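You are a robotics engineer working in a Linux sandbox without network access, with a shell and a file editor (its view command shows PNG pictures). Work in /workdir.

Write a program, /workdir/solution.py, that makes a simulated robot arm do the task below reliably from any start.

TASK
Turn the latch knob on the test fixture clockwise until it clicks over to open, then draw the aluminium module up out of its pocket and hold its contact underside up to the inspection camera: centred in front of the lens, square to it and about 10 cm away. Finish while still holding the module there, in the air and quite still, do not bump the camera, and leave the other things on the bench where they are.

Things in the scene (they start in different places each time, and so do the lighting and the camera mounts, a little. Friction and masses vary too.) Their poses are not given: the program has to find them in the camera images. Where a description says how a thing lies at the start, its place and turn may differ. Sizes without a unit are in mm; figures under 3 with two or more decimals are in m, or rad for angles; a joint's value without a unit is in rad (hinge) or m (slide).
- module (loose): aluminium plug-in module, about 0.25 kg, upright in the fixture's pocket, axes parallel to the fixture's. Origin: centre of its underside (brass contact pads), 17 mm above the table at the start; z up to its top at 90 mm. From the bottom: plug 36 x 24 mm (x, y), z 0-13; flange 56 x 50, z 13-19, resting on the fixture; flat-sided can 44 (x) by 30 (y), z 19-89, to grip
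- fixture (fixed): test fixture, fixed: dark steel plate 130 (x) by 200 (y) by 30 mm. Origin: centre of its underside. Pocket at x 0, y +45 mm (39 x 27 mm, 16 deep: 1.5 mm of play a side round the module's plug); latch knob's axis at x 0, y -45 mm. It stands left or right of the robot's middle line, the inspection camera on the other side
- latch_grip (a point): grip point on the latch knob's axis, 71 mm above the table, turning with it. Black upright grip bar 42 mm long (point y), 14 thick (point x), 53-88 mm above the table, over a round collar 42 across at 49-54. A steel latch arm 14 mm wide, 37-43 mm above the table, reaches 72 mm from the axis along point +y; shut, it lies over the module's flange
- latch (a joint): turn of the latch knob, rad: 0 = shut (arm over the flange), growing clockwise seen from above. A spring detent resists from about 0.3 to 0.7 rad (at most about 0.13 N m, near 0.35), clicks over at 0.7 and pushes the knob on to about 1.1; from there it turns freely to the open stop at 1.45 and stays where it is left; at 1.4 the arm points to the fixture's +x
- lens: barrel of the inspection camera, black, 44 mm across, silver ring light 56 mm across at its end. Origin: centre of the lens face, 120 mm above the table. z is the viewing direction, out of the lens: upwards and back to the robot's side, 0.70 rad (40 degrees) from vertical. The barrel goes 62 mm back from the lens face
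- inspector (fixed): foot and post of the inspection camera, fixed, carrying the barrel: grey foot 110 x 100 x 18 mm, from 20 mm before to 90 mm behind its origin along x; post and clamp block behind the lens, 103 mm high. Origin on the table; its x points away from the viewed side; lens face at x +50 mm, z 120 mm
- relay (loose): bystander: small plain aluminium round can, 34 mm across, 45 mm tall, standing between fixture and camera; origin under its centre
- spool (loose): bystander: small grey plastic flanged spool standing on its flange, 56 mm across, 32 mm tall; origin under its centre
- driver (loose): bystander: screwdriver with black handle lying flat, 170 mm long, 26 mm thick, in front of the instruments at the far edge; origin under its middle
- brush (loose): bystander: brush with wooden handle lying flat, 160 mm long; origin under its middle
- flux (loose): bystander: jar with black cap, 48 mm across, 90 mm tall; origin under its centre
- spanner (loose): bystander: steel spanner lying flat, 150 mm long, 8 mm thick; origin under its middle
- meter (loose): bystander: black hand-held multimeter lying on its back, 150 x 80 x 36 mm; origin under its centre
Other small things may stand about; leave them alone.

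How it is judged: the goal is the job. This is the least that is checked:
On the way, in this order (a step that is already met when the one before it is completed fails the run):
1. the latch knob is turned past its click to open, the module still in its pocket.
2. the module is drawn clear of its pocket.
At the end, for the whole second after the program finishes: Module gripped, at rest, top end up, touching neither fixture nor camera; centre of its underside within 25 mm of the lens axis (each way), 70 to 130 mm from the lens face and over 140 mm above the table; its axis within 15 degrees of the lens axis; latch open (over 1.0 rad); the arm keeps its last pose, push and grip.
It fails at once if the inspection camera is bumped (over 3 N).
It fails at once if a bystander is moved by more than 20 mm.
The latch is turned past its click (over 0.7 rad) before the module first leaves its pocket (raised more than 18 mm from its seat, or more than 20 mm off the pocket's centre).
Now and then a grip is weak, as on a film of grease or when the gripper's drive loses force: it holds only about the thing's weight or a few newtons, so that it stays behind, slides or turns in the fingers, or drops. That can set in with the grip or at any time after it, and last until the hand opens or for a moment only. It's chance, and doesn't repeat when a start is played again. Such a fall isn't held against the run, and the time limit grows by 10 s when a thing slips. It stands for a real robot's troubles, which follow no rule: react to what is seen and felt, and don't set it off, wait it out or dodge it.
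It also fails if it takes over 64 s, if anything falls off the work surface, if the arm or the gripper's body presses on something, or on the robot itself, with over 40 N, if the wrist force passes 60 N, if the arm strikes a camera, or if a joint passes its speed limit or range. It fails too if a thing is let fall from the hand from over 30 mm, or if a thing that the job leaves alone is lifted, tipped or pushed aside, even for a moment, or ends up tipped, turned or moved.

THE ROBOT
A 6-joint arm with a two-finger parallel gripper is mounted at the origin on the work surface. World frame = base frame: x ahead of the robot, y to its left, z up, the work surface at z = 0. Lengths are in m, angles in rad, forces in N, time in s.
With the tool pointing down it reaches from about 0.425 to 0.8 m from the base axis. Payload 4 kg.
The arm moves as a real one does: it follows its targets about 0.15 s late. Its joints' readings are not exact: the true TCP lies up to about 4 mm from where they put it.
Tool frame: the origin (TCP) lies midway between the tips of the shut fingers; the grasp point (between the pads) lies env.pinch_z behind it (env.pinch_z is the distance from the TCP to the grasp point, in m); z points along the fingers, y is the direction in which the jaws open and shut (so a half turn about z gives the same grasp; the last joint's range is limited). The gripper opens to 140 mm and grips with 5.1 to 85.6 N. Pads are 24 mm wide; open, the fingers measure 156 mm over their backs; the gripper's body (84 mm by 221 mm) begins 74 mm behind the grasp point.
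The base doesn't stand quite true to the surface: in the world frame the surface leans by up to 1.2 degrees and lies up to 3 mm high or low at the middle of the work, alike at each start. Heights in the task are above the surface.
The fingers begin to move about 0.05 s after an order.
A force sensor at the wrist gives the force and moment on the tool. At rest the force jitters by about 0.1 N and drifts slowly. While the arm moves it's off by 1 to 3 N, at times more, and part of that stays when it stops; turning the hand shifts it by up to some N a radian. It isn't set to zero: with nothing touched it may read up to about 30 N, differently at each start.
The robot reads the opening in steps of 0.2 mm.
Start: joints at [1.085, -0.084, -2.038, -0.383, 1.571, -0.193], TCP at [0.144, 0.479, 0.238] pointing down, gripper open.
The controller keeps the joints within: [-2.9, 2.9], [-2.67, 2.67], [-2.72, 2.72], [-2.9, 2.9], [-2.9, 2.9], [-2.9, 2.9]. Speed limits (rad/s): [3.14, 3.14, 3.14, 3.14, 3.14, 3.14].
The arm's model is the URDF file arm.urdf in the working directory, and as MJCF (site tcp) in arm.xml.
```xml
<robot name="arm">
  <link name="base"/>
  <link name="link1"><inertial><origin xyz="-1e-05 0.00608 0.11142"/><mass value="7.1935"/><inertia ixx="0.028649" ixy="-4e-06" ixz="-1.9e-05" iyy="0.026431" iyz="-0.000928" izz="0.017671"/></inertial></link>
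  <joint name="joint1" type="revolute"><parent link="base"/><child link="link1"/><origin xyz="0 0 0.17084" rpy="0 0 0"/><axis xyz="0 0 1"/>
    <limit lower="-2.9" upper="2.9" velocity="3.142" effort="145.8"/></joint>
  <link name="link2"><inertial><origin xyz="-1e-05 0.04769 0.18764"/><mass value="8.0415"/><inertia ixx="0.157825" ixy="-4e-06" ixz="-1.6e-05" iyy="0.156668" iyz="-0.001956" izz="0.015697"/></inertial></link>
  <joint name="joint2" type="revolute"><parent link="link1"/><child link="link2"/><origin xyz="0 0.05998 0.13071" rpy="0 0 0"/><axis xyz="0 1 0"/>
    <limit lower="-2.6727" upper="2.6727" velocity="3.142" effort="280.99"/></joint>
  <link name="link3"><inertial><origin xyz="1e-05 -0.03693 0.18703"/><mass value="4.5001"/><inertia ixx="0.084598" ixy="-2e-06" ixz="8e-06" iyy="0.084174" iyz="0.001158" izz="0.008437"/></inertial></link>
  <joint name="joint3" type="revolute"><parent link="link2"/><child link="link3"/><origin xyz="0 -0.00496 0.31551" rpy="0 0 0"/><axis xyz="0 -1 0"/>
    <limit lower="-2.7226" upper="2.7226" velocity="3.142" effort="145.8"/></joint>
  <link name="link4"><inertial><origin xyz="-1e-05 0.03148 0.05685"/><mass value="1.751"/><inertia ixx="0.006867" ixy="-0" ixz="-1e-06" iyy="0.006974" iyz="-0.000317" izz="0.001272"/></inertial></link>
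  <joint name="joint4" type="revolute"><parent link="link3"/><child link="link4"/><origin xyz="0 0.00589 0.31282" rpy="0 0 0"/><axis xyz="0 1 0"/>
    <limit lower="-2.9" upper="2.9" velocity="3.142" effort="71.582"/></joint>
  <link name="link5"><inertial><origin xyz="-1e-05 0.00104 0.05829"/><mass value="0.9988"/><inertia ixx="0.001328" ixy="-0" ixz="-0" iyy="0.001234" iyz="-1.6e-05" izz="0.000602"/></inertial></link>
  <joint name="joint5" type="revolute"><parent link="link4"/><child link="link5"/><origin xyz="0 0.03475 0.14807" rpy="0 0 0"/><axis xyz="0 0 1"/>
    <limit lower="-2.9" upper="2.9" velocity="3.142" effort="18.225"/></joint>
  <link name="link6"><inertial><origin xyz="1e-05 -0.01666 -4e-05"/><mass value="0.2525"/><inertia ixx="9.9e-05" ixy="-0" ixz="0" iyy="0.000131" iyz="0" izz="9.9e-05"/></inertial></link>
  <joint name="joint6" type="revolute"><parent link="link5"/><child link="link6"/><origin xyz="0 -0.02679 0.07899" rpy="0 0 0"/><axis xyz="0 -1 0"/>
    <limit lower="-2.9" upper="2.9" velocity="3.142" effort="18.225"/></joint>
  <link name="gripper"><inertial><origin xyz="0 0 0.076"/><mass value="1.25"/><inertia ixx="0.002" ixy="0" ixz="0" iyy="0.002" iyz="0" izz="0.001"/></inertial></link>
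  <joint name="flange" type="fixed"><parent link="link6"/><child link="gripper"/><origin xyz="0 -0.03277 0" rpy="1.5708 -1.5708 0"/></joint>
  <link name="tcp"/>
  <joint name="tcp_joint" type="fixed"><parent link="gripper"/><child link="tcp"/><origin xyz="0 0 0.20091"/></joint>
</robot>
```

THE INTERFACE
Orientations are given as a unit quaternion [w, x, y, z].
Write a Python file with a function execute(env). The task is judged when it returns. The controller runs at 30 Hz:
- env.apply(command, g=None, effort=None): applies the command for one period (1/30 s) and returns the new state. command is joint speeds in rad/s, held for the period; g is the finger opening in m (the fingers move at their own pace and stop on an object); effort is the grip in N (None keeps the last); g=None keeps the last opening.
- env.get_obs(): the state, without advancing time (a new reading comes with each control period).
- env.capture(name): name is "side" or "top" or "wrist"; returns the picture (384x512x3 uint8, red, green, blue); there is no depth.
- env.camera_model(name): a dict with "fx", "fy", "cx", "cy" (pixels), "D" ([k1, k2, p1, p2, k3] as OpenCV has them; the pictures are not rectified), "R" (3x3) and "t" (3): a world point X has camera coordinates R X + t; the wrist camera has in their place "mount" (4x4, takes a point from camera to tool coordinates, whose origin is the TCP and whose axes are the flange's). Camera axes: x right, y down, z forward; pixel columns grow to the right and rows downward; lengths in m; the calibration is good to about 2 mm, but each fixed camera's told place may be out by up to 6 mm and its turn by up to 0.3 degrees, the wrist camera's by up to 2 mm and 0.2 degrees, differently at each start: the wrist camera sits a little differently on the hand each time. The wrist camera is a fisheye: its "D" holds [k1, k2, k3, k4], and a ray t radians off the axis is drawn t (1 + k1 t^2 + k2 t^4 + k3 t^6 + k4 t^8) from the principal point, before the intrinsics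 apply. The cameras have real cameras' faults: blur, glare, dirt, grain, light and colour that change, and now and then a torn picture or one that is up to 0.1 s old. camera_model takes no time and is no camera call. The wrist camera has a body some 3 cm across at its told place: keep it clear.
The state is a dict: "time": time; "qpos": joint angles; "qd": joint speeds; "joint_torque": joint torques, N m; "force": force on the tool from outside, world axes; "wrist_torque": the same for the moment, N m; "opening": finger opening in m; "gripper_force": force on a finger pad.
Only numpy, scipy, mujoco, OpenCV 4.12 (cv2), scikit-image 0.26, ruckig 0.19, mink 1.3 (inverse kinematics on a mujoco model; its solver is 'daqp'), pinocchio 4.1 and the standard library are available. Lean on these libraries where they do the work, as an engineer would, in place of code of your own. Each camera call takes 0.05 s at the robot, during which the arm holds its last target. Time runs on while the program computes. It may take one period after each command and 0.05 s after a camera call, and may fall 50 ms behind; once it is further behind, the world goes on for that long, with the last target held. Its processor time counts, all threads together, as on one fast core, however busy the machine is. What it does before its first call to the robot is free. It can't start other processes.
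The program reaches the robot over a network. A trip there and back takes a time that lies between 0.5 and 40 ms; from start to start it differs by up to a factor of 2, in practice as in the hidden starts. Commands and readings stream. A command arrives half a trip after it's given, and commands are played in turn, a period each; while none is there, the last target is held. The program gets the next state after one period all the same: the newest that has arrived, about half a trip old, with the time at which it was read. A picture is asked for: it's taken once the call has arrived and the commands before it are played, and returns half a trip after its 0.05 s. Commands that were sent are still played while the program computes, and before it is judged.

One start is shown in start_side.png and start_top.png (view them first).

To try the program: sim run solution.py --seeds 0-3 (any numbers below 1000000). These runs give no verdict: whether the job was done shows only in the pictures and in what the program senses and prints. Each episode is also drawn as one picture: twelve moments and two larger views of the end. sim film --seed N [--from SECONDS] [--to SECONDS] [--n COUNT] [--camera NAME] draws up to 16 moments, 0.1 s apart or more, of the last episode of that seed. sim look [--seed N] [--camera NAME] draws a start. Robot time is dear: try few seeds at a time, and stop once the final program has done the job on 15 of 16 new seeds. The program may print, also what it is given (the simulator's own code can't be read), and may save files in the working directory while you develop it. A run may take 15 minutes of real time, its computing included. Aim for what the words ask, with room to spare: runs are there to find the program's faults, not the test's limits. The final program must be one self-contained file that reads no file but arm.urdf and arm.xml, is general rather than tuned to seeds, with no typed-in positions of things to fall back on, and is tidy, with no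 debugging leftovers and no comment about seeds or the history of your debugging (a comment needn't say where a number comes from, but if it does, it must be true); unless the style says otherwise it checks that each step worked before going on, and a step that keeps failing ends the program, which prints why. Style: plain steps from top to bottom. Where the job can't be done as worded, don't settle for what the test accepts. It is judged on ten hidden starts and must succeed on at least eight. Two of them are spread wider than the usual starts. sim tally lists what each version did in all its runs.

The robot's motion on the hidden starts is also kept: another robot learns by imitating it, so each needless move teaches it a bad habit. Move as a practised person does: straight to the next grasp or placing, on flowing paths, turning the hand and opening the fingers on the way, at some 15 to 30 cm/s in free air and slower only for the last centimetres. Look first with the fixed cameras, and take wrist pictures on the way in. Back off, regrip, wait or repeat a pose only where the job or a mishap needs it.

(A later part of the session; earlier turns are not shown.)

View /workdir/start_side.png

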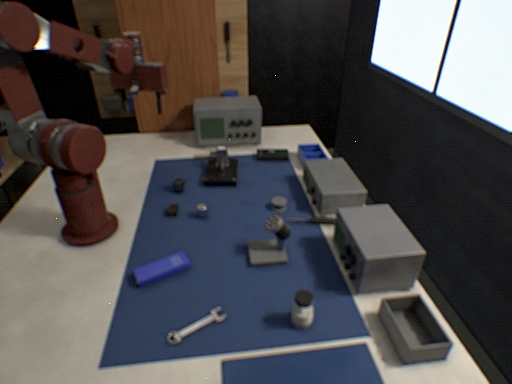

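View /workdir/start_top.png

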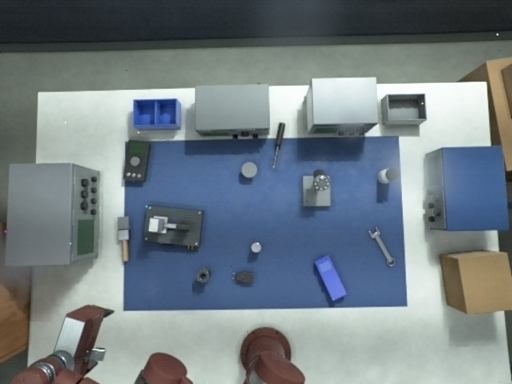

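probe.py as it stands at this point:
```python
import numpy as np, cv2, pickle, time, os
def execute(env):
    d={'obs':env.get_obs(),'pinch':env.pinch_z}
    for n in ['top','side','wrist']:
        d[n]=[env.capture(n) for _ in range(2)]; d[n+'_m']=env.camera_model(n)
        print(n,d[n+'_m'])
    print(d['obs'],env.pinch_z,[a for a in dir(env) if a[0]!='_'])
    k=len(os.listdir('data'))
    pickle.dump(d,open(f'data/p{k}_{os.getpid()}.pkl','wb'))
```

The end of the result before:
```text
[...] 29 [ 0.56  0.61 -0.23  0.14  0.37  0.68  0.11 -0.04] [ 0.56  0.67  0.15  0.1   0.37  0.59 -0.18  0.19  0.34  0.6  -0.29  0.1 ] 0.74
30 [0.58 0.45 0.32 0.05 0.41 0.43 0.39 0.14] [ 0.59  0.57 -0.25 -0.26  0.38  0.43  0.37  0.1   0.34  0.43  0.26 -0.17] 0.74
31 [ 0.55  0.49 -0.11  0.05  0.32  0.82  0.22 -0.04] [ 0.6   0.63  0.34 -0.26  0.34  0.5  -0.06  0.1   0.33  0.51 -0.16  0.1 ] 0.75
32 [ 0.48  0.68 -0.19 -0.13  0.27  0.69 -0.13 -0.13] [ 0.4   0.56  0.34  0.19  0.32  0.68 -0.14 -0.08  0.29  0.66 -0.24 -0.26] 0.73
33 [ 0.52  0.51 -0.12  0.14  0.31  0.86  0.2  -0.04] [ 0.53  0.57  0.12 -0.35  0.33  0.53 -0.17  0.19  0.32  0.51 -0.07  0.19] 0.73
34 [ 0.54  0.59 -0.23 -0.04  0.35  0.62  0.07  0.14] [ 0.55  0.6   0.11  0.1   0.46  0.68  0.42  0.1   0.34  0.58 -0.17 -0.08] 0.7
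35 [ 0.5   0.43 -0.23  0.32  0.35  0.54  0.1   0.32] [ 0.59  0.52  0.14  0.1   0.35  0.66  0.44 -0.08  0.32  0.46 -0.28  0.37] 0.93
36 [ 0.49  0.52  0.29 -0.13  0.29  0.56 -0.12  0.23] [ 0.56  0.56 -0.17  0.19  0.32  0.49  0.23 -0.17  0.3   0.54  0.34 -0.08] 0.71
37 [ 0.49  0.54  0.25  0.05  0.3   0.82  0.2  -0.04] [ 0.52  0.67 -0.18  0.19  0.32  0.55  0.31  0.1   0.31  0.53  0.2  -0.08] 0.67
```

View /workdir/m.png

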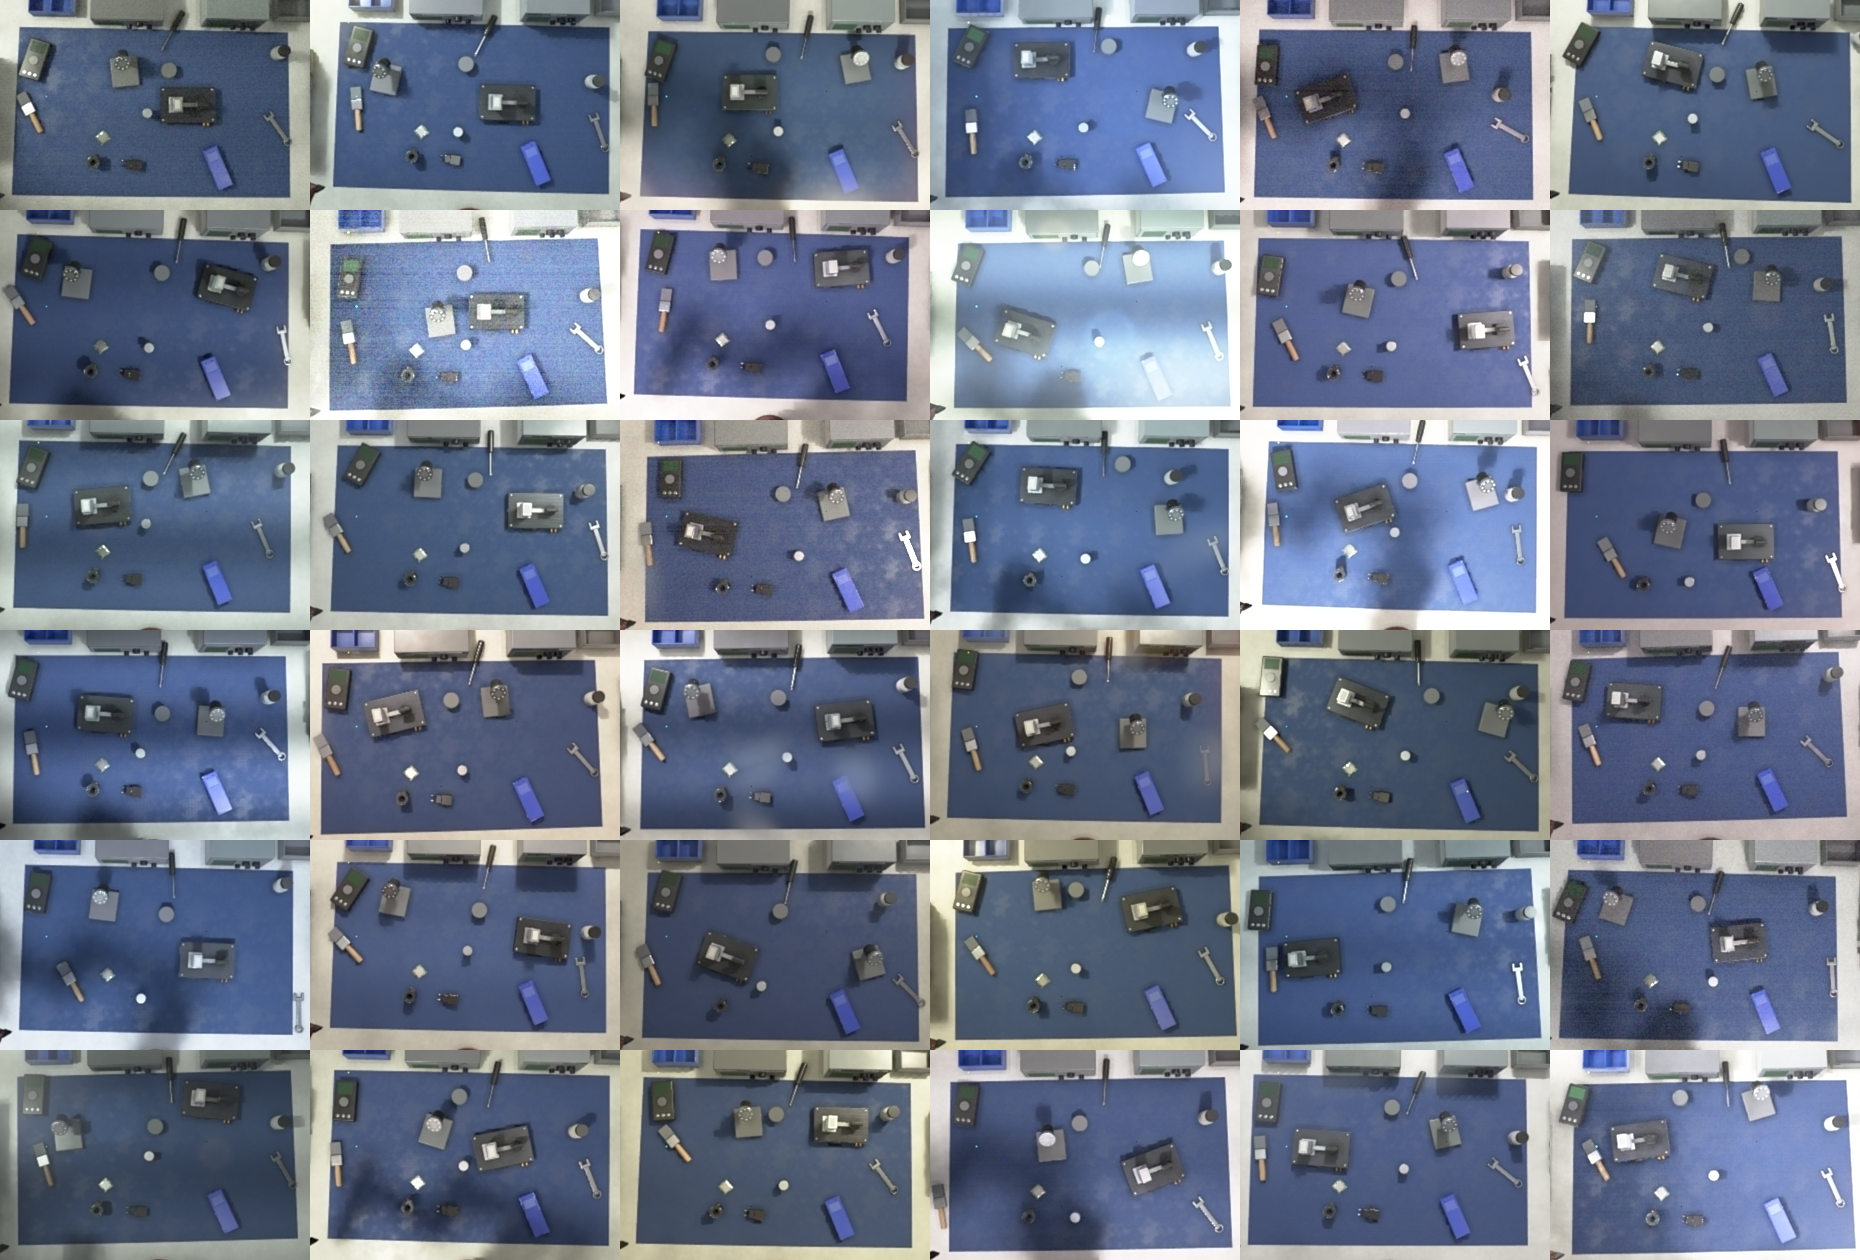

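```bash
cd /workdir; (cat vis.py; cat <<'E'

import mujoco, mink, pickle, time, os
m=mujoco.MjModel.from_xml_path('arm.xml'); cfg=mink.Configuration(m)
task=mink.FrameTask('tcp','site',1.,.3)
def fk(q):
    cfg.update(q); return cfg.get_transform_frame_to_world('tcp','site').as_matrix()
def ik(T,q,n=3):
    cfg.update(q); task.set_target(mink.SE3.from_matrix(T))
    for _ in range(n): cfg.integrate_inplace(mink.solve_ik(cfg,[task],1.,'daqp',1e-5,limits=[]),1.)
    return cfg.q.copy()
fk(np.zeros(6)); ik(fk(np.ones(6)),np.ones(6))
def execute(env):
    rec={'log':[],'pics':[]}
    def cap(n):
        im=env.capture(n); o=env.get_obs(); rec['pics'].append((n,im,env.camera_model(n),o,fk(o['qpos']))); return im
    v=View(cap('top'),env.camera_model('top')); cap('side')
    o=offmat(plan(v,.025))
    _,x,y,yaw=search(o,(.13,.2),np.arange(-.6,.6,.09),1)[0]
    rec['fix']=(x,y,yaw); rec['ins']=search(o,(.11,.1),np.arange(-.5,.5,.09),1)[0]
    F=pose((x,y,0),(0,0,yaw))
    q=env.get_obs()['qpos'].copy()
    def go(B,T,g):
        nonlocal q
        A=fk(q); r=Rotation.from_matrix(B[:3,:3]@A[:3,:3].T).as_rotvec(); n=int(T*30)
        for i in range(1,n+12):
            s=min(i/n,1); s=s**3*(10-15*s+6*s*s)
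            P=pose(A[:3,3]+s*(B[:3,3]-A[:3,3]),r*s); P[:3,:3]=P[:3,:3]@A[:3,:3]
            t=time.process_time(); qn=ik(P,q,2); t=time.process_time()-t
            o=env.apply((qn-q)*30,g); q=qn; rec['log'].append((q.copy(),o,t))
    D=pose(rotvec=(np.pi,0,0))
    go(F@pose((0,-.045,.15),(0,0,np.pi/2))@D,2.5,.05); cap('wrist'); cap('wrist'); cap('top'); cap('side')
    go(F@pose((0,.045,.15),(0,0,0))@D,1.5,.014); cap('wrist'); cap('side')
    pickle.dump(rec,open(f'data/h_{x:.2f}_{y:.2f}.pkl','wb'))
E
) > probe.py; sim run probe.py --seeds 5-6; ls data
cat > t2.py <<'E'
import pickle,glob,numpy as np,cv2
np.set_printoptions(precision=4,suppress=True,linewidth=170)
o=[]
for f in sorted(glob.glob('data/h_*')):
    r=pickle.load(open(f,'rb'))
    for q,ob,t in r['log'][::5]: print(round(ob['time'],3),ob['qpos']-q,ob['force'].round(1),ob['wrist_torque'].round(2),round(ob['opening'],4),round(t,4))
    o.append(np.hstack([cv2.resize(r['pics'][i][1][:290,60:450,::-1],None,fx=2.3,fy=2.3,interpolation=cv2.INTER_CUBIC) for i in (2,6)]))
cv2.imwrite('m.png',np.vstack(o))
E
python t2.py
```

View /workdir/m.png

```text
seed 5: ran (6.67 s, 0.2 s of it while the program computed)
  peaks (forces smoothed over 0.04 s; joint_speed as a share of its limit): {'wrist_N': 0.9, 'joint_speed': 0.66}
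seed 6: ran (6.73 s, 0.26 s of it while the program computed)
  peaks (forces smoothed over 0.04 s; joint_speed as a share of its limit): {'wrist_N': 0.71, 'joint_speed': 0.67}
seed 5 drawn, picture: /workdir/pics/film_4_5.png
seed 6 drawn, picture: /workdir/pics/film_4_6.png
2 run
h_0.51_0.24.pkl
h_0.64_0.16.pkl
p0_950.pkl
p1_949.pkl
0.4 [ 0.0001 -0.      0.      0.     -0.      0.    ] [-3.9 10.5  1.2] [0.26 0.11 0.09] 0.1404 0.0
0.567 [0.0042 0.0018 0.003  0.0013 0.0001 0.0065] [-4.2 10.2  1.3] [0.27 0.11 0.1 ] 0.118 0.0013
0.733 [0.0172 0.007  0.0168 0.0024 0.0006 0.0264] [-4.7 10.7  1.8] [0.28 0.15 0.09] 0.0814 0.0
0.9 [0.0362 0.0132 0.0313 0.0065 0.0011 0.057 ] [-4.2 10.9  1.1] [0.29 0.15 0.08] 0.0523 0.0
1.067 [0.0585 0.0163 0.0408 0.013  0.0013 0.0926] [-5.1 10.3  0.7] [0.3  0.16 0.11] 0.0501 0.0013
1.233 [0.0806 0.0119 0.0437 0.0203 0.0014 0.127 ] [-2.3 10.6  1.2] [0.29 0.14 0.12] 0.0499 0.0
1.4 [ 0.0979 -0.0021  0.0377  0.0284  0.0011  0.1543] [-5.  10.6  1.1] [0.27 0.14 0.14] 0.0499 0.0
1.567 [ 0.1065 -0.0255  0.0232  0.0355  0.0007  0.1695] [-3.8  8.3  3.2] [0.28 0.14 0.16] 0.0499 0.0033
1.733 [ 0.1043 -0.0487  0.0033  0.0388 -0.      0.1697] [-4.6 10.9  1.8] [0.25 0.11 0.2 ] 0.0499 0.0013
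1.9 [ 0.0927 -0.0644 -0.0179  0.0353 -0.0008  0.156 ] [-5.1 10.6  0.5] [0.25 0.1  0.22] 0.0499 0.0
2.067 [ 0.0751 -0.0683 -0.0312  0.0258 -0.0018  0.1319] [-4.7  9.9  0.5] [0.23 0.08 0.24] 0.0499 0.0
2.233 [ 0.0554 -0.0607 -0.0349  0.0148 -0.0019  0.1022] [-3.5  9.9  0.4] [0.24 0.08 0.28] 0.0499 0.0
2.4 [ 0.0364 -0.0455 -0.0289  0.0059 -0.0018  0.0706] [-4.  10.9 -0.4] [0.24 0.08 0.28] 0.0499 0.0
2.567 [ 0.0198 -0.0273 -0.0163  0.0005 -0.0015  0.041 ] [-3.  10.   1.9] [0.23 0.08 0.29] 0.0499 0.0
2.733 [ 0.0076 -0.0113 -0.0024 -0.0026 -0.0008  0.017 ] [-3.5 10.5  0.3] [0.24 0.07 0.3 ] 0.0499 0.0
2.9 [ 0.0017 -0.0024  0.0066 -0.0041 -0.0002  0.0035] [-4.5 10.3  1. ] [0.25 0.09 0.29] 0.0499 0.0
3.067 [ 0.0009 -0.0007  0.0086 -0.0045 -0.      0.0005] [-4.  10.8  1.2] [0.26 0.11 0.3 ] 0.0499 0.0
3.233 [ 0.0006 -0.0003  0.009  -0.0046  0.      0.    ] [-4.2 10.4  1.3] [0.26 0.11 0.31] 0.0499 0.0
3.625 [-0.0018 -0.0002  0.009  -0.0047  0.     -0.0191] [-4.6 10.2  1.4] [0.26 0.13 0.29] 0.0345 0.001
3.792 [-0.0102 -0.0009  0.008  -0.005  -0.0001 -0.0936] [-4.3 10.5  1.4] [0.24 0.11 0.29] 0.0148 0.0
3.958 [-0.0201 -0.0024  0.0061 -0.0059 -0.0001 -0.195 ] [-3.1 10.4  0.7] [0.24 0.11 0.26] 0.0141 0.0
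4.125 [-0.0279 -0.0044  0.0034 -0.0076 -0.0001 -0.2783] [-4.7  9.7  0. ] [0.22 0.12 0.19] 0.0141 0.0
4.292 [-0.0309 -0.0063  0.0009 -0.0083 -0.     -0.3138] [-4.  11.3  2. ] [0.23 0.12 0.08] 0.0141 0.0
4.458 [-0.0281 -0.0069 -0.0001 -0.0086  0.     -0.2898] [-4.1 11.6  0.5] [ 0.25  0.15 -0.08] 0.0141 0.0
4.625 [-0.0205 -0.0056  0.0014 -0.0083  0.0002 -0.2139] [-4.1 10.5  1.7] [ 0.26  0.15 -0.17] 0.0141 0.0
4.792 [-0.0107 -0.0029  0.0049 -0.0074  0.0002 -0.1121] [-3.3 10.2  1.6] [ 0.26  0.15 -0.23] 0.0141 0.0
4.958 [-0.0031 -0.0004  0.0081 -0.0066  0.0002 -0.0296] [-3.9 10.6  1.1] [ 0.24  0.16 -0.27] 0.0141 0.0
5.125 [-0.001   0.0001  0.0091 -0.0056  0.0001 -0.0043] [-3.7  9.9  0.8] [ 0.22  0.15 -0.25] 0.0141 0.0
5.292 [-0.0005  0.0002  0.0092 -0.0051  0.0001 -0.0006] [-4.  10.4  1.2] [ 0.23  0.15 -0.26] 0.0141 0.001
0.342 [ 0.0001  0.     -0.      0.      0.      0.    ] [ 1.8 -9.2 -1.7] [-0.54 -0.18  0.4 ] 0.1404 0.0
0.508 [0.0054 0.0024 0.0037 0.0012 0.0002 0.0061] [ 1.6 -8.9 -2.1] [-0.53 -0.16  0.38] 0.1163 0.0
0.675 [0.0216 0.0092 0.0194 0.0017 0.0007 0.0243] [ 1.6 -8.7 -1.5] [-0.53 -0.12  0.39] 0.0794 0.0
0.842 [0.0456 0.0168 0.0336 0.0055 0.0012 0.0525] [ 1.4 -8.4 -2.5] [-0.54 -0.11  0.39] 0.0519 0.0
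1.008 [0.0738 0.0187 0.0417 0.0115 0.0015 0.0857] [-0.5 -7.5 -0.1] [-0.52 -0.11  0.39] 0.0501 0.0
1.175 [0.101  0.0083 0.0394 0.0194 0.0015 0.1174] [ 1.1 -8.1 -0.1] [-0.52 -0.13  0.38] 0.0499 0.0005
1.342 [ 0.12   -0.0176  0.0236  0.0292  0.0012  0.1404] [ 0.6 -8.  -2.7] [-0.54 -0.12  0.37] 0.0499 0.0
1.508 [ 0.1255 -0.0536 -0.0037  0.0361  0.0005  0.1486] [  1.8 -10.1  -1. ] [-0.53 -0.14  0.37] 0.0499 0.0052
1.675 [ 0.1161 -0.084  -0.0383  0.0342 -0.0001  0.1407] [ 2.7 -8.2 -2.4] [-0.54 -0.15  0.37] 0.0499 0.0
1.842 [ 0.0967 -0.0994 -0.0673  0.0211 -0.001   0.1209] [ 2.7 -9.2 -2.5] [-0.58 -0.17  0.36] 0.0499 0.0027
2.008 [ 0.0736 -0.0977 -0.0838  0.0039 -0.0019  0.0959] [ 2.6 -9.7 -0.9] [-0.58 -0.2   0.38] 0.0499 0.0
2.175 [ 0.0514 -0.0831 -0.0835 -0.0099 -0.0019  0.0703] [ 3.  -9.9 -2.2] [-0.59 -0.21  0.36] 0.0499 0.0
2.342 [ 0.0322 -0.0607 -0.0672 -0.0166 -0.0018  0.0466] [ 1.5 -9.6 -1.8] [-0.61 -0.21  0.36] 0.0499 0.001
2.508 [ 0.0167 -0.0355 -0.0407 -0.0149 -0.0016  0.0262] [  2.8 -10.1  -1.9] [-0.61 -0.19  0.35] 0.0499 0.0
2.675 [ 0.0055 -0.0133 -0.0134 -0.0096 -0.001   0.0106] [ 2.9 -9.6 -1.6] [-0.62 -0.2   0.36] 0.0499 0.0004
2.842 [ 0.0012 -0.0025  0.0042 -0.0059 -0.0003  0.0021] [ 2.1 -9.6 -1.8] [-0.57 -0.17  0.36] 0.0499 0.0
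3.008 [ 0.0009 -0.0007  0.0079 -0.0049 -0.      0.0002] [ 2.  -9.2 -2.1] [-0.56 -0.17  0.36] 0.0499 0.0
3.175 [ 0.0006 -0.0004  0.0088 -0.0047 -0.      0.    ] [ 1.9 -9.5 -1.8] [-0.57 -0.16  0.36] 0.0499 0.0
3.558 [-0.0014 -0.0006  0.0083 -0.005   0.     -0.0183] [ 1.9 -9.6 -1.9] [-0.56 -0.14  0.36] 0.0328 0.0
3.725 [-0.0088 -0.003   0.0045 -0.0063 -0.0001 -0.0884] [ 2.5 -9.4 -2. ] [-0.6  -0.15  0.37] 0.0148 0.0007
3.892 [-0.0167 -0.0065 -0.0011 -0.0084 -0.0001 -0.1828] [ 2.5 -8.9 -3. ] [-0.61 -0.15  0.38] 0.0141 0.0
4.058 [-0.0227 -0.01   -0.0067 -0.0105 -0.0001 -0.2598] [ 2.4 -9.5 -0.6] [-0.62 -0.16  0.39] 0.0141 0.0
4.225 [-0.0247 -0.0121 -0.0104 -0.0119 -0.     -0.2919] [ 2.8 -9.5 -1.5] [-0.63 -0.18  0.36] 0.0141 0.0
4.392 [-0.0221 -0.0119 -0.0104 -0.012   0.     -0.2686] [ 2.9 -9.3 -1. ] [-0.63 -0.17  0.3 ] 0.0141 0.0
4.558 [-0.0159 -0.0089 -0.0062 -0.0105  0.0002 -0.1974] [ 1.9 -8.8 -1.9] [-0.66 -0.18  0.21] 0.0141 0.0
4.725 [-0.0082 -0.0043  0.001  -0.0078  0.0002 -0.1027] [ 2.3 -9.  -1.8] [-0.66 -0.17  0.15] 0.0141 0.0
4.892 [-0.0023 -0.0005  0.0072 -0.0055  0.0002 -0.0266] [ 1.6 -8.7 -2.7] [-0.68 -0.16  0.13] 0.0141 0.0
5.058 [-0.0009  0.0003  0.0089 -0.0048  0.0001 -0.0038] [ 2.2 -9.1 -1.6] [-0.66 -0.16  0.12] 0.0141 0.0
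5.225 [-0.0004  0.0003  0.0092 -0.0047  0.0001 -0.0005] [ 2.1 -9.3 -1.8] [-0.67 -0.16  0.11] 0.0141 0.0
```

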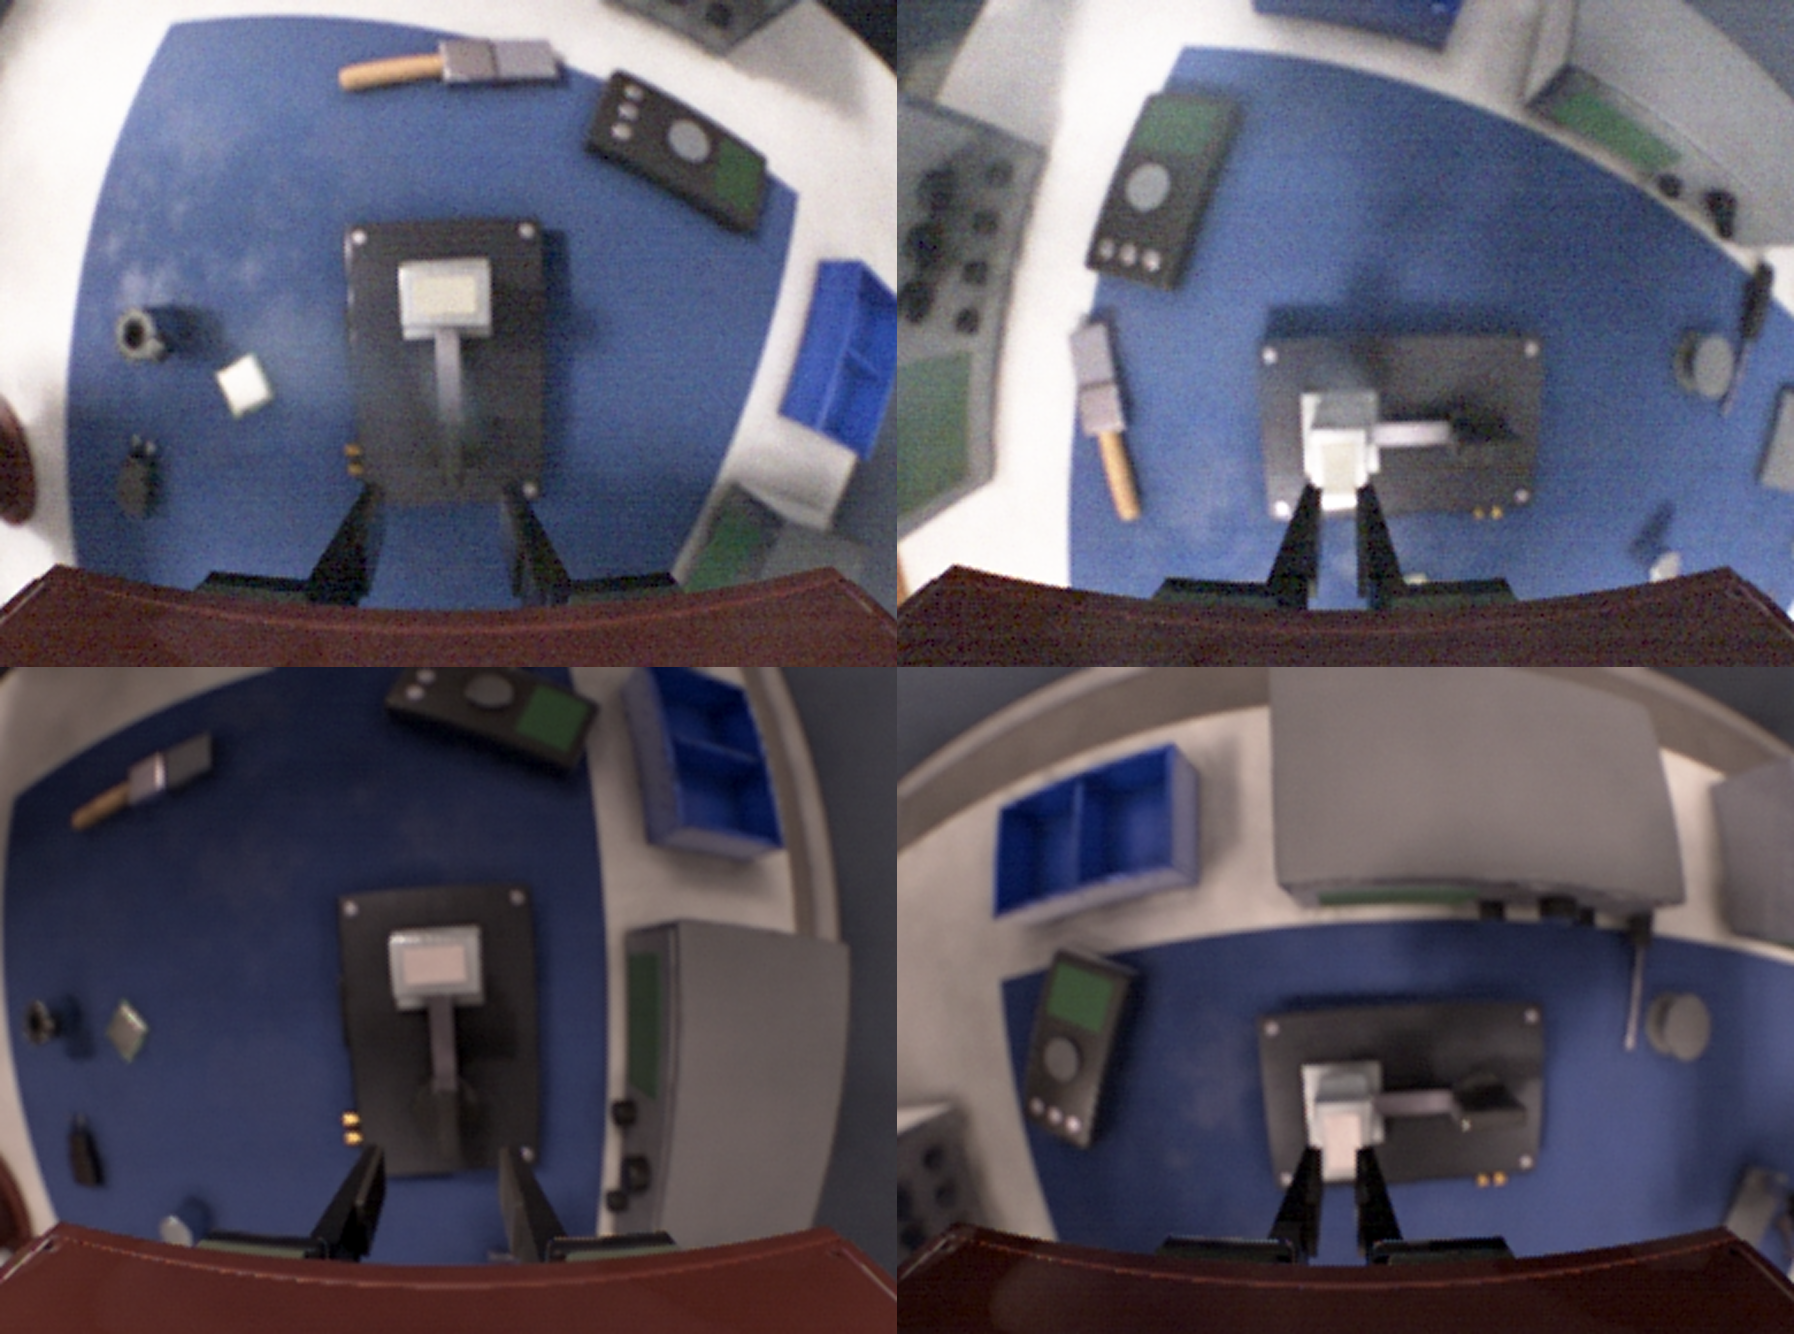

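```bash
cd /workdir; cat > part1.py <<'E'
"""Open the fixture's latch, draw the module out and hold it up to the inspection camera."""
from dataclasses import dataclass
from itertools import product

import cv2
import mink
import mujoco
import numpy as np
from ruckig import InputParameter, Ruckig, Trajectory
from scipy.interpolate import CubicSpline
from scipy.spatial.transform import Rotation

cv2.setNumThreads(1)


class StepFailed(Exception):
    """A step of the job could not be done; the message says why."""


# ---------------------------------------------------------------- geometry

def pose(place=(0, 0, 0), turn=(0, 0, 0)):
    """4x4 transform from a position and a rotation vector."""
    T = np.eye(4)
    T[:3, :3] = cv2.Rodrigues(np.array(turn, float))[0]
    T[:3, 3] = place
    return T


def transform(T, points):
    return points @ T[:3, :3].T + T[:3, 3]


def turn_of(T):
    return Rotation.from_matrix(T[:3, :3]).as_rotvec()


def raised(T, height):
    return pose((0, 0, height)) @ T


inv = np.linalg.inv


class Prism:
    """A convex solid: its face planes, and points spread along its edges."""

    def __init__(self, outline, z0, z1, frame=np.eye(4), spacing=0.004):
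        n = len(outline)
        low, high = (np.c_[outline, np.full(n, z)] for z in (z0, z1))
        sides = np.cross(np.roll(low, -1, 0) - low, [0, 0, 1])
        normals = np.vstack([sides / np.linalg.norm(sides, axis=1)[:, None], [0, 0, -1], [0, 0, 1]])
        self.normals = normals @ frame[:3, :3].T
        self.offsets = np.sum(self.normals * transform(frame, np.vstack([low, low[0], high[0]])), 1)
        rows = []
        for i in range(n):
            j = (i + 1) % n
            for a, b, face, sharp in ((low[i], low[j], n, 1), (high[i], high[j], n + 1, 1),
                                      (low[j], high[j], j, n == 4)):
                length = np.linalg.norm(b - a)
                count = max(1, round(length / spacing))
                rows += [[*(a + (b - a) * (k + 0.5) / count), *(b - a) / length, i, face, sharp]
                         for k in range(count)]
        rows = np.array(rows)
        self.points, self.tangents = transform(frame, rows[:, :3]), rows[:, 3:6] @ frame[:3, :3].T
        self.faces, self.sharp = rows[:, 6:8].astype(int), rows[:, 8] > 0

    def edges_facing(self, eye):
        """Points and tangents of the outline and of the sharp edges that face the eye."""
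        front = (self.normals @ eye > self.offsets)[self.faces].sum(1)
        shown = (front == 1) | ((front == 2) & self.sharp)
        return self.points[shown], self.tangents[shown]

    def hides(self, points, eye):
        """Which of the points lie in or behind this solid."""
        rate = self.normals @ (eye - points).T + 1e-12
        crossing = (self.offsets[:, None] - self.normals @ points.T) / rate
        enter = np.where(rate < 0, crossing, 0).max(0)
        leave = np.where(rate > 0, crossing, 1).min(0)
        return leave - np.maximum(enter, 0) > 1e-4


def box(x, y, z0, z1, centre=(0, 0), **options):
    corners = np.array([[1, 1], [-1, 1], [-1, -1], [1, -1]]) * [x / 2, y / 2]
    return Prism(corners + centre, z0, z1, **options)


def cylinder(diameter, z0, z1, **options):
    angles = np.arange(16) * np.pi / 8
    return Prism(np.c_[np.cos(angles), np.sin(angles)] * diameter / 2, z0, z1, **options)


# The things, each in its own frame, and where they sit on one another.
SEAT = pose((0, 0.045, 0.017))
KNOB = pose((0, -0.045, 0))
LENS = pose((0.05, 0, 0.12), (0, -0.70, 0))


def module_solids(frame=np.eye(4), spacing=0.003):
    return [box(*size, frame=frame, spacing=spacing) for size in
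            ((0.036, 0.024, 0, 0.013), (0.056, 0.050, 0.013, 0.019), (0.044, 0.030, 0.019, 0.089))]


def latch_solids(frame=np.eye(4)):
    return [box(0.014, 0.072, 0.037, 0.043, (0, 0.036), frame=frame),
            cylinder(0.042, 0.049, 0.054, frame=frame), box(0.014, 0.042, 0.053, 0.088, frame=frame)]


PLATE = [box(0.130, 0.200, 0, 0.030, spacing=0.005)]
MODULE = module_solids()
LATCH = latch_solids()
SHUT_FIXTURE = PLATE + module_solids(SEAT, 0.004) + latch_solids(KNOB)
INSPECTOR = [box(0.110, 0.100, 0, 0.018, (0.035, 0)),
             cylinder(0.044, -0.062, -0.010, frame=LENS), cylinder(0.056, -0.010, 0, frame=LENS)]
FINGER = [box(0.026, 0.014, -0.086, 0.001, (0, 0.006), spacing=0.012),
          box(0.036, 0.028, -0.086, -0.045, (0, 0.014), spacing=0.012)]
PALM = [box(0.084, 0.221, -0.170, -0.085, spacing=0.012),
        box(0.040, 0.040, -0.205, -0.182, (0.088, 0.004), spacing=0.012)]


def hand_solids(tool, opening):
    """The palm and both fingers, as (solids, pose) pairs."""
    return [(PALM, tool)] + [(FINGER, tool @ pose(turn=(0, 0, turn)) @ pose((0, opening / 2, 0)))
                             for turn in (0, np.pi)]


# ---------------------------------------------------------------- vision

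class View:
    """A picture with its camera. The wrist camera needs the tool's pose and the hand's opening."""

    def __init__(self, image, model, tool=None, opening=None):
        self.model = model
        self.image = cv2.GaussianBlur(image.astype(np.float32), (0, 0), 0.7)
        if "mount" in model:
            self.to_camera = inv(tool @ model["mount"])
        else:
            self.to_camera = np.vstack([np.c_[model["R"], model["t"]], [0, 0, 0, 1]])
        self.eye = inv(self.to_camera)[:3, 3]
        self.hand = [] if tool is None else hand_solids(tool, opening)

    def project(self, points):
        model, D = self.model, self.model["D"]
        x, y, z = np.moveaxis(transform(self.to_camera, points), -1, 0)
        if "mount" in model:
            r = np.hypot(x, y) + 1e-9
            angle = np.arctan2(r, z)
            scale = angle * np.polyval([*D[::-1], 1], angle ** 2) / r
            u, v = x * scale, y * scale
        else:
            x, y = x / z, y / z
            r2 = x * x + y * y
            scale = np.polyval([D[4], D[1], D[0], 1], r2)
            u = x * scale + 2 * D[2] * x * y + D[3] * (r2 + 2 * x * x)
            v = y * scale + 2 * D[3] * x * y + D[2] * (r2 + 2 * y * y)
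        return np.stack([u * model["fx"] + model["cx"], v * model["fy"] + model["cy"]], -1)

    def sample(self, pixels):
        return cv2.remap(self.image, pixels.astype(np.float32), None, cv2.INTER_LINEAR,
                         borderMode=cv2.BORDER_REPLICATE)

    def visible_edges(self, solids, T, others):
        """Points and tangents, in the thing's frame, of the edges that this view shows."""
        eye = transform(inv(T), self.eye)
        points, tangents = map(np.vstack, zip(*(solid.edges_facing(eye) for solid in solids)))
        for blockers, frame in [(solids, T), *others, *self.hand]:
            local, eye = transform(inv(frame) @ T, points), transform(inv(frame), self.eye)
            seen = ~np.any([solid.hides(local, eye) for solid in blockers], 0)
            points, tangents = points[seen], tangents[seen]
        return points, tangents

    def edge_profiles(self, solids, T, others, reach):
        """Edge contrast across each visible model edge, at half-pixel steps out to `reach` pixels,
        and how many pixels the edge moves per unit of each of the thing's six freedoms."""
        points, tangents = self.visible_edges(solids, T, others)
        if len(points) == 0:
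            return np.zeros((0, 4 * reach + 1)), np.zeros((0, 6))
        moves = [0 * points, tangents, *(0 * points + axis for axis in np.eye(3)),
                 *(np.cross(axis, points) for axis in np.eye(3))]
        pixels = self.project(transform(T, points + 1e-4 * np.array(moves)))
        centre, rates = pixels[0], (pixels[1:] - pixels[0]) / 1e-4
        along = rates[0] / (np.linalg.norm(rates[0], axis=1)[:, None] + 1e-9)
        across = along[:, ::-1] * [1, -1]
        lines = centre[:, None] + across[:, None] * (np.arange(-2 * reach - 1, 2 * reach + 2) / 2)[:, None]
        colour = sum(self.sample(lines + shift * along[:, None]) for shift in (-1.2, 0, 1.2)) / 3
        step = colour[:, 2:] - colour[:, :-2]
        brightness = cv2.blur(colour, (13, 1))[:, 1:-1] @ np.ones(3, np.float32) / 3
        contrast = np.sqrt(np.einsum("ijk,ijk->ij", step, step)) / (brightness + 20)
        return contrast, np.sum(rates[1:] * across, -1).T


def edge_worth(contrast):
    return contrast ** 2 / (contrast ** 2 + 0.08 ** 2)


def search(views, solids, T, spans, others=()):
    """Best match to the pictures' edges on a grid of small moves of the thing.
    `spans` maps a freedom (0-2 shifts, 3-5 turns) to (range, step). Returns pose and score."""
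    axes = [np.arange(-round(span / step), round(span / step) + 1) * step
            for span, step in (spans.get(k, (0, 1)) for k in range(6))]
    moves = np.stack(np.meshgrid(*axes), -1).reshape(-1, 6)
    total, count = np.zeros(len(moves)), 0
    for view in views:
        distance = np.linalg.norm(view.eye - T[:3, 3]) - 0.08
        reach = int(np.linalg.norm(moves[-1] * [1, 1, 1, 0.08, 0.08, 0.08]) * view.model["fx"] / distance) + 2
        contrast, rates = view.edge_profiles(solids, T, others, reach)
        columns = (2 * moves @ rates.T + 2 * reach + 0.5).astype(np.int32).clip(0, 4 * reach)
        total += edge_worth(contrast).take(columns + np.arange(len(rates)) * (4 * reach + 1)).sum(1)
        count += len(rates)
    best = moves[total.argmax()]
    return T @ pose(best[:3], best[3:]), total.max() / (count + 10)


def refine(views, solids, T, spread, others=()):
    """Robust least-squares fit to the nearest picture edges; `spread` is the prior's width in each
    freedom. Returns the pose and the share of the model's visible edges that were found."""
    reach = 3
    contrast, rates = map(np.vstack, zip(*(view.edge_profiles(solids, T, others, reach) for view in views)))
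    left, middle, right = contrast[:, :-2], contrast[:, 1:-1], contrast[:, 2:]
    worth = edge_worth(middle) * (middle > left) * (middle >= right)
    peaks = np.arange(1 - 2 * reach, 2 * reach) / 2 + (left - right) / np.minimum(left - 2 * middle + right, -1e-6) / 4
    move, rows = np.zeros(6), np.arange(len(rates))
    for width in (1.5, 1.2, 1.0, 0.8, 0.7, 0.7):
        weights = worth * np.exp(-0.5 * ((peaks - (rates @ move)[:, None]) / width) ** 2)
        nearest = weights.argmax(1)
        weight, offset = weights[rows, nearest], peaks[rows, nearest]
        move = np.linalg.solve(rates.T * weight @ rates + np.diag(1 / np.square(spread)), rates.T @ (weight * offset))
    return T @ pose(move[:3], move[3:]), np.sum(weight > 0.3) / (len(weight) + 10)
E
cat > dbg.py <<'E'
import numpy as np,cv2
def draw(S,v,items,r=60,s=5,centre=None):
    T=items[0][1]
    c=v.project(S.transform(T,np.array([0,0,.04]))) if centre is None else np.array(centre)
    x0,y0=int(c[0])-r,int(c[1])-r
    A=np.array([[s,0,-x0*s],[0,s,-y0*s]],float)
    im=cv2.warpAffine(v.image,A,(2*r*s,2*r*s),flags=cv2.INTER_CUBIC)[...,::-1]
    im=np.clip(255*(np.clip(im,0,None)/max(np.percentile(im,99.5),1))**.75,0,255).astype(np.uint8).copy()
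    for it in items:
        p,_=v.visible_edges(it[0],it[1],it[2] if len(it)>2 else ())
        for u in v.project(S.transform(it[1],p)): cv2.circle(im,(int(round((u[0]-x0)*s)),int(round((u[1]-y0)*s))),1,(0,0,255),-1)
    return im
def sheet(ims,n,f='m.png',size=None):
    size=size or 1800//n
    ims=[cv2.resize(i,(size,size),interpolation=cv2.INTER_AREA) for i in ims]
    ims+= [ims[0]*0]*(-len(ims)%n)
    cv2.imwrite(f,np.vstack([np.hstack(ims[i:i+n]) for i in range(0,len(ims),n)]))
def show(S,T): return np.r_[T[:3,3]*1000,np.degrees(S.turn_of(T))].round(1)
E
cat > t3.py <<'E'
import part1 as S,pickle,glob,time
from part1 import *
from dbg import *
np.set_printoptions(suppress=True,linewidth=170)
ims=[]
for f in sorted(glob.glob('data/h_*')):
    r=pickle.load(open(f,'rb'))
    V=[View(im,m,T if n=='wrist' else None,o['opening']) for n,im,m,o,T in r['pics']]
    x,y,yaw=r['fix']; F=pose((x,y,0),(0,0,yaw))
    sp=[.01,.01,.005,.01,.01,.1]
    for name,vs in (('top',V[:1]),('both',V[:2])):
        t=time.process_time()
        F1,s=search(V[:1],SHUT_FIXTURE,F,{0:(.008,.002),1:(.008,.002),5:(.08,.02)})
        for _ in range(2): F1,q=refine(vs,SHUT_FIXTURE,F1,sp)
        print(name,show(S,F1),s,q,time.process_time()-t)
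    ims+=[draw(S,v,[(SHUT_FIXTURE,F1)],40,8) for v in V[:2]]
    for i in (2,3,6):
        t=time.process_time()
        F2,s=search([V[i]],SHUT_FIXTURE,F1,{0:(.016,.002),1:(.016,.002),2:(.006,.006)})
        for _ in range(2): F2,q=refine([V[i]],SHUT_FIXTURE,F2,sp)
        print('wrist',show(S,F2),s,q,time.process_time()-t)
        if i!=3: ims.append(draw(S,V[i],[(SHUT_FIXTURE,F2)],75,4))
    _,x,y,yaw=r['ins']; I=pose((x,y,0),(0,0,yaw))@pose((-.035,0,0))
    I1,s=search(V[:1],INSPECTOR,I,{0:(.012,.002),1:(.012,.002),5:(.12,.03)})
    for vs in (V[:1],V[:2]):
        I2=I1
        for _ in range(2): I2,q=refine(vs,INSPECTOR,I2,sp)
        print('insp',show(S,I2),s,q)
    ims+=[draw(S,v,[(INSPECTOR,I2)],40,8) for v in V[:2]]
sheet(ims,4)
E
python t3.py
```

View /workdir/m.png

```text
top [507.7 244.7  -0.4   0.1  -0.4  16.5] 0.6291045568939438 0.7048872180451128 0.45995358600000014
both [509.8 242.7   6.2  -0.4  -1.8  16.2] 0.6291045568939438 0.6349372384937239 0.2101421840000004
wrist [515.6 242.8   9.   -1.8  -1.1  19.4] 0.5151039950818901 0.6590909090909091 0.06180249300000007
wrist [515.4 243.   10.3  -1.7  -1.   19.4] 0.516729223119604 0.6558441558441559 0.08968644300000017
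wrist [514.1 243.1   5.    0.3  -0.6  18.6] 0.5154949188232422 0.5601965601965602 0.11163089300000006
insp [ 599.8 -228.9  -17.2   -0.3    0.3    8.1] 0.833480550282037 0.9144981412639405
insp [ 597.8 -225.4    8.3   -0.3   -0.1    8.8] 0.833480550282037 0.7319778188539742
top [642.8 154.8   8.4  -0.6  -0.8  -0.1] 0.5845328791513189 0.6996197718631179 0.04547499799999999
both [642.8 155.4   3.1  -0.7  -1.1  -0.8] 0.5845328791513189 0.6395233366434955 0.08032205300000017
wrist [646.1 155.3   7.9  -0.8  -0.2   0.2] 0.6944045791396866 0.7258064516129032 0.051383875000000856
wrist [646.3 155.3   7.4  -0.5  -0.3   0.2] 0.6965464915599193 0.7202572347266881 0.06339900200000059
wrist [647.1 153.7   4.4   0.7  -0.4  -0.2] 0.6677623486700859 0.6699751861042184 0.07850886800000012
insp [ 435.  -273.3  -16.5   -0.8   -0.4  -14.4] 0.7171996374093987 0.7992424242424242
insp [ 434.2 -269.3   -0.5   -0.1   -0.5  -14.1] 0.7171996374093987 0.7504725897920604
```

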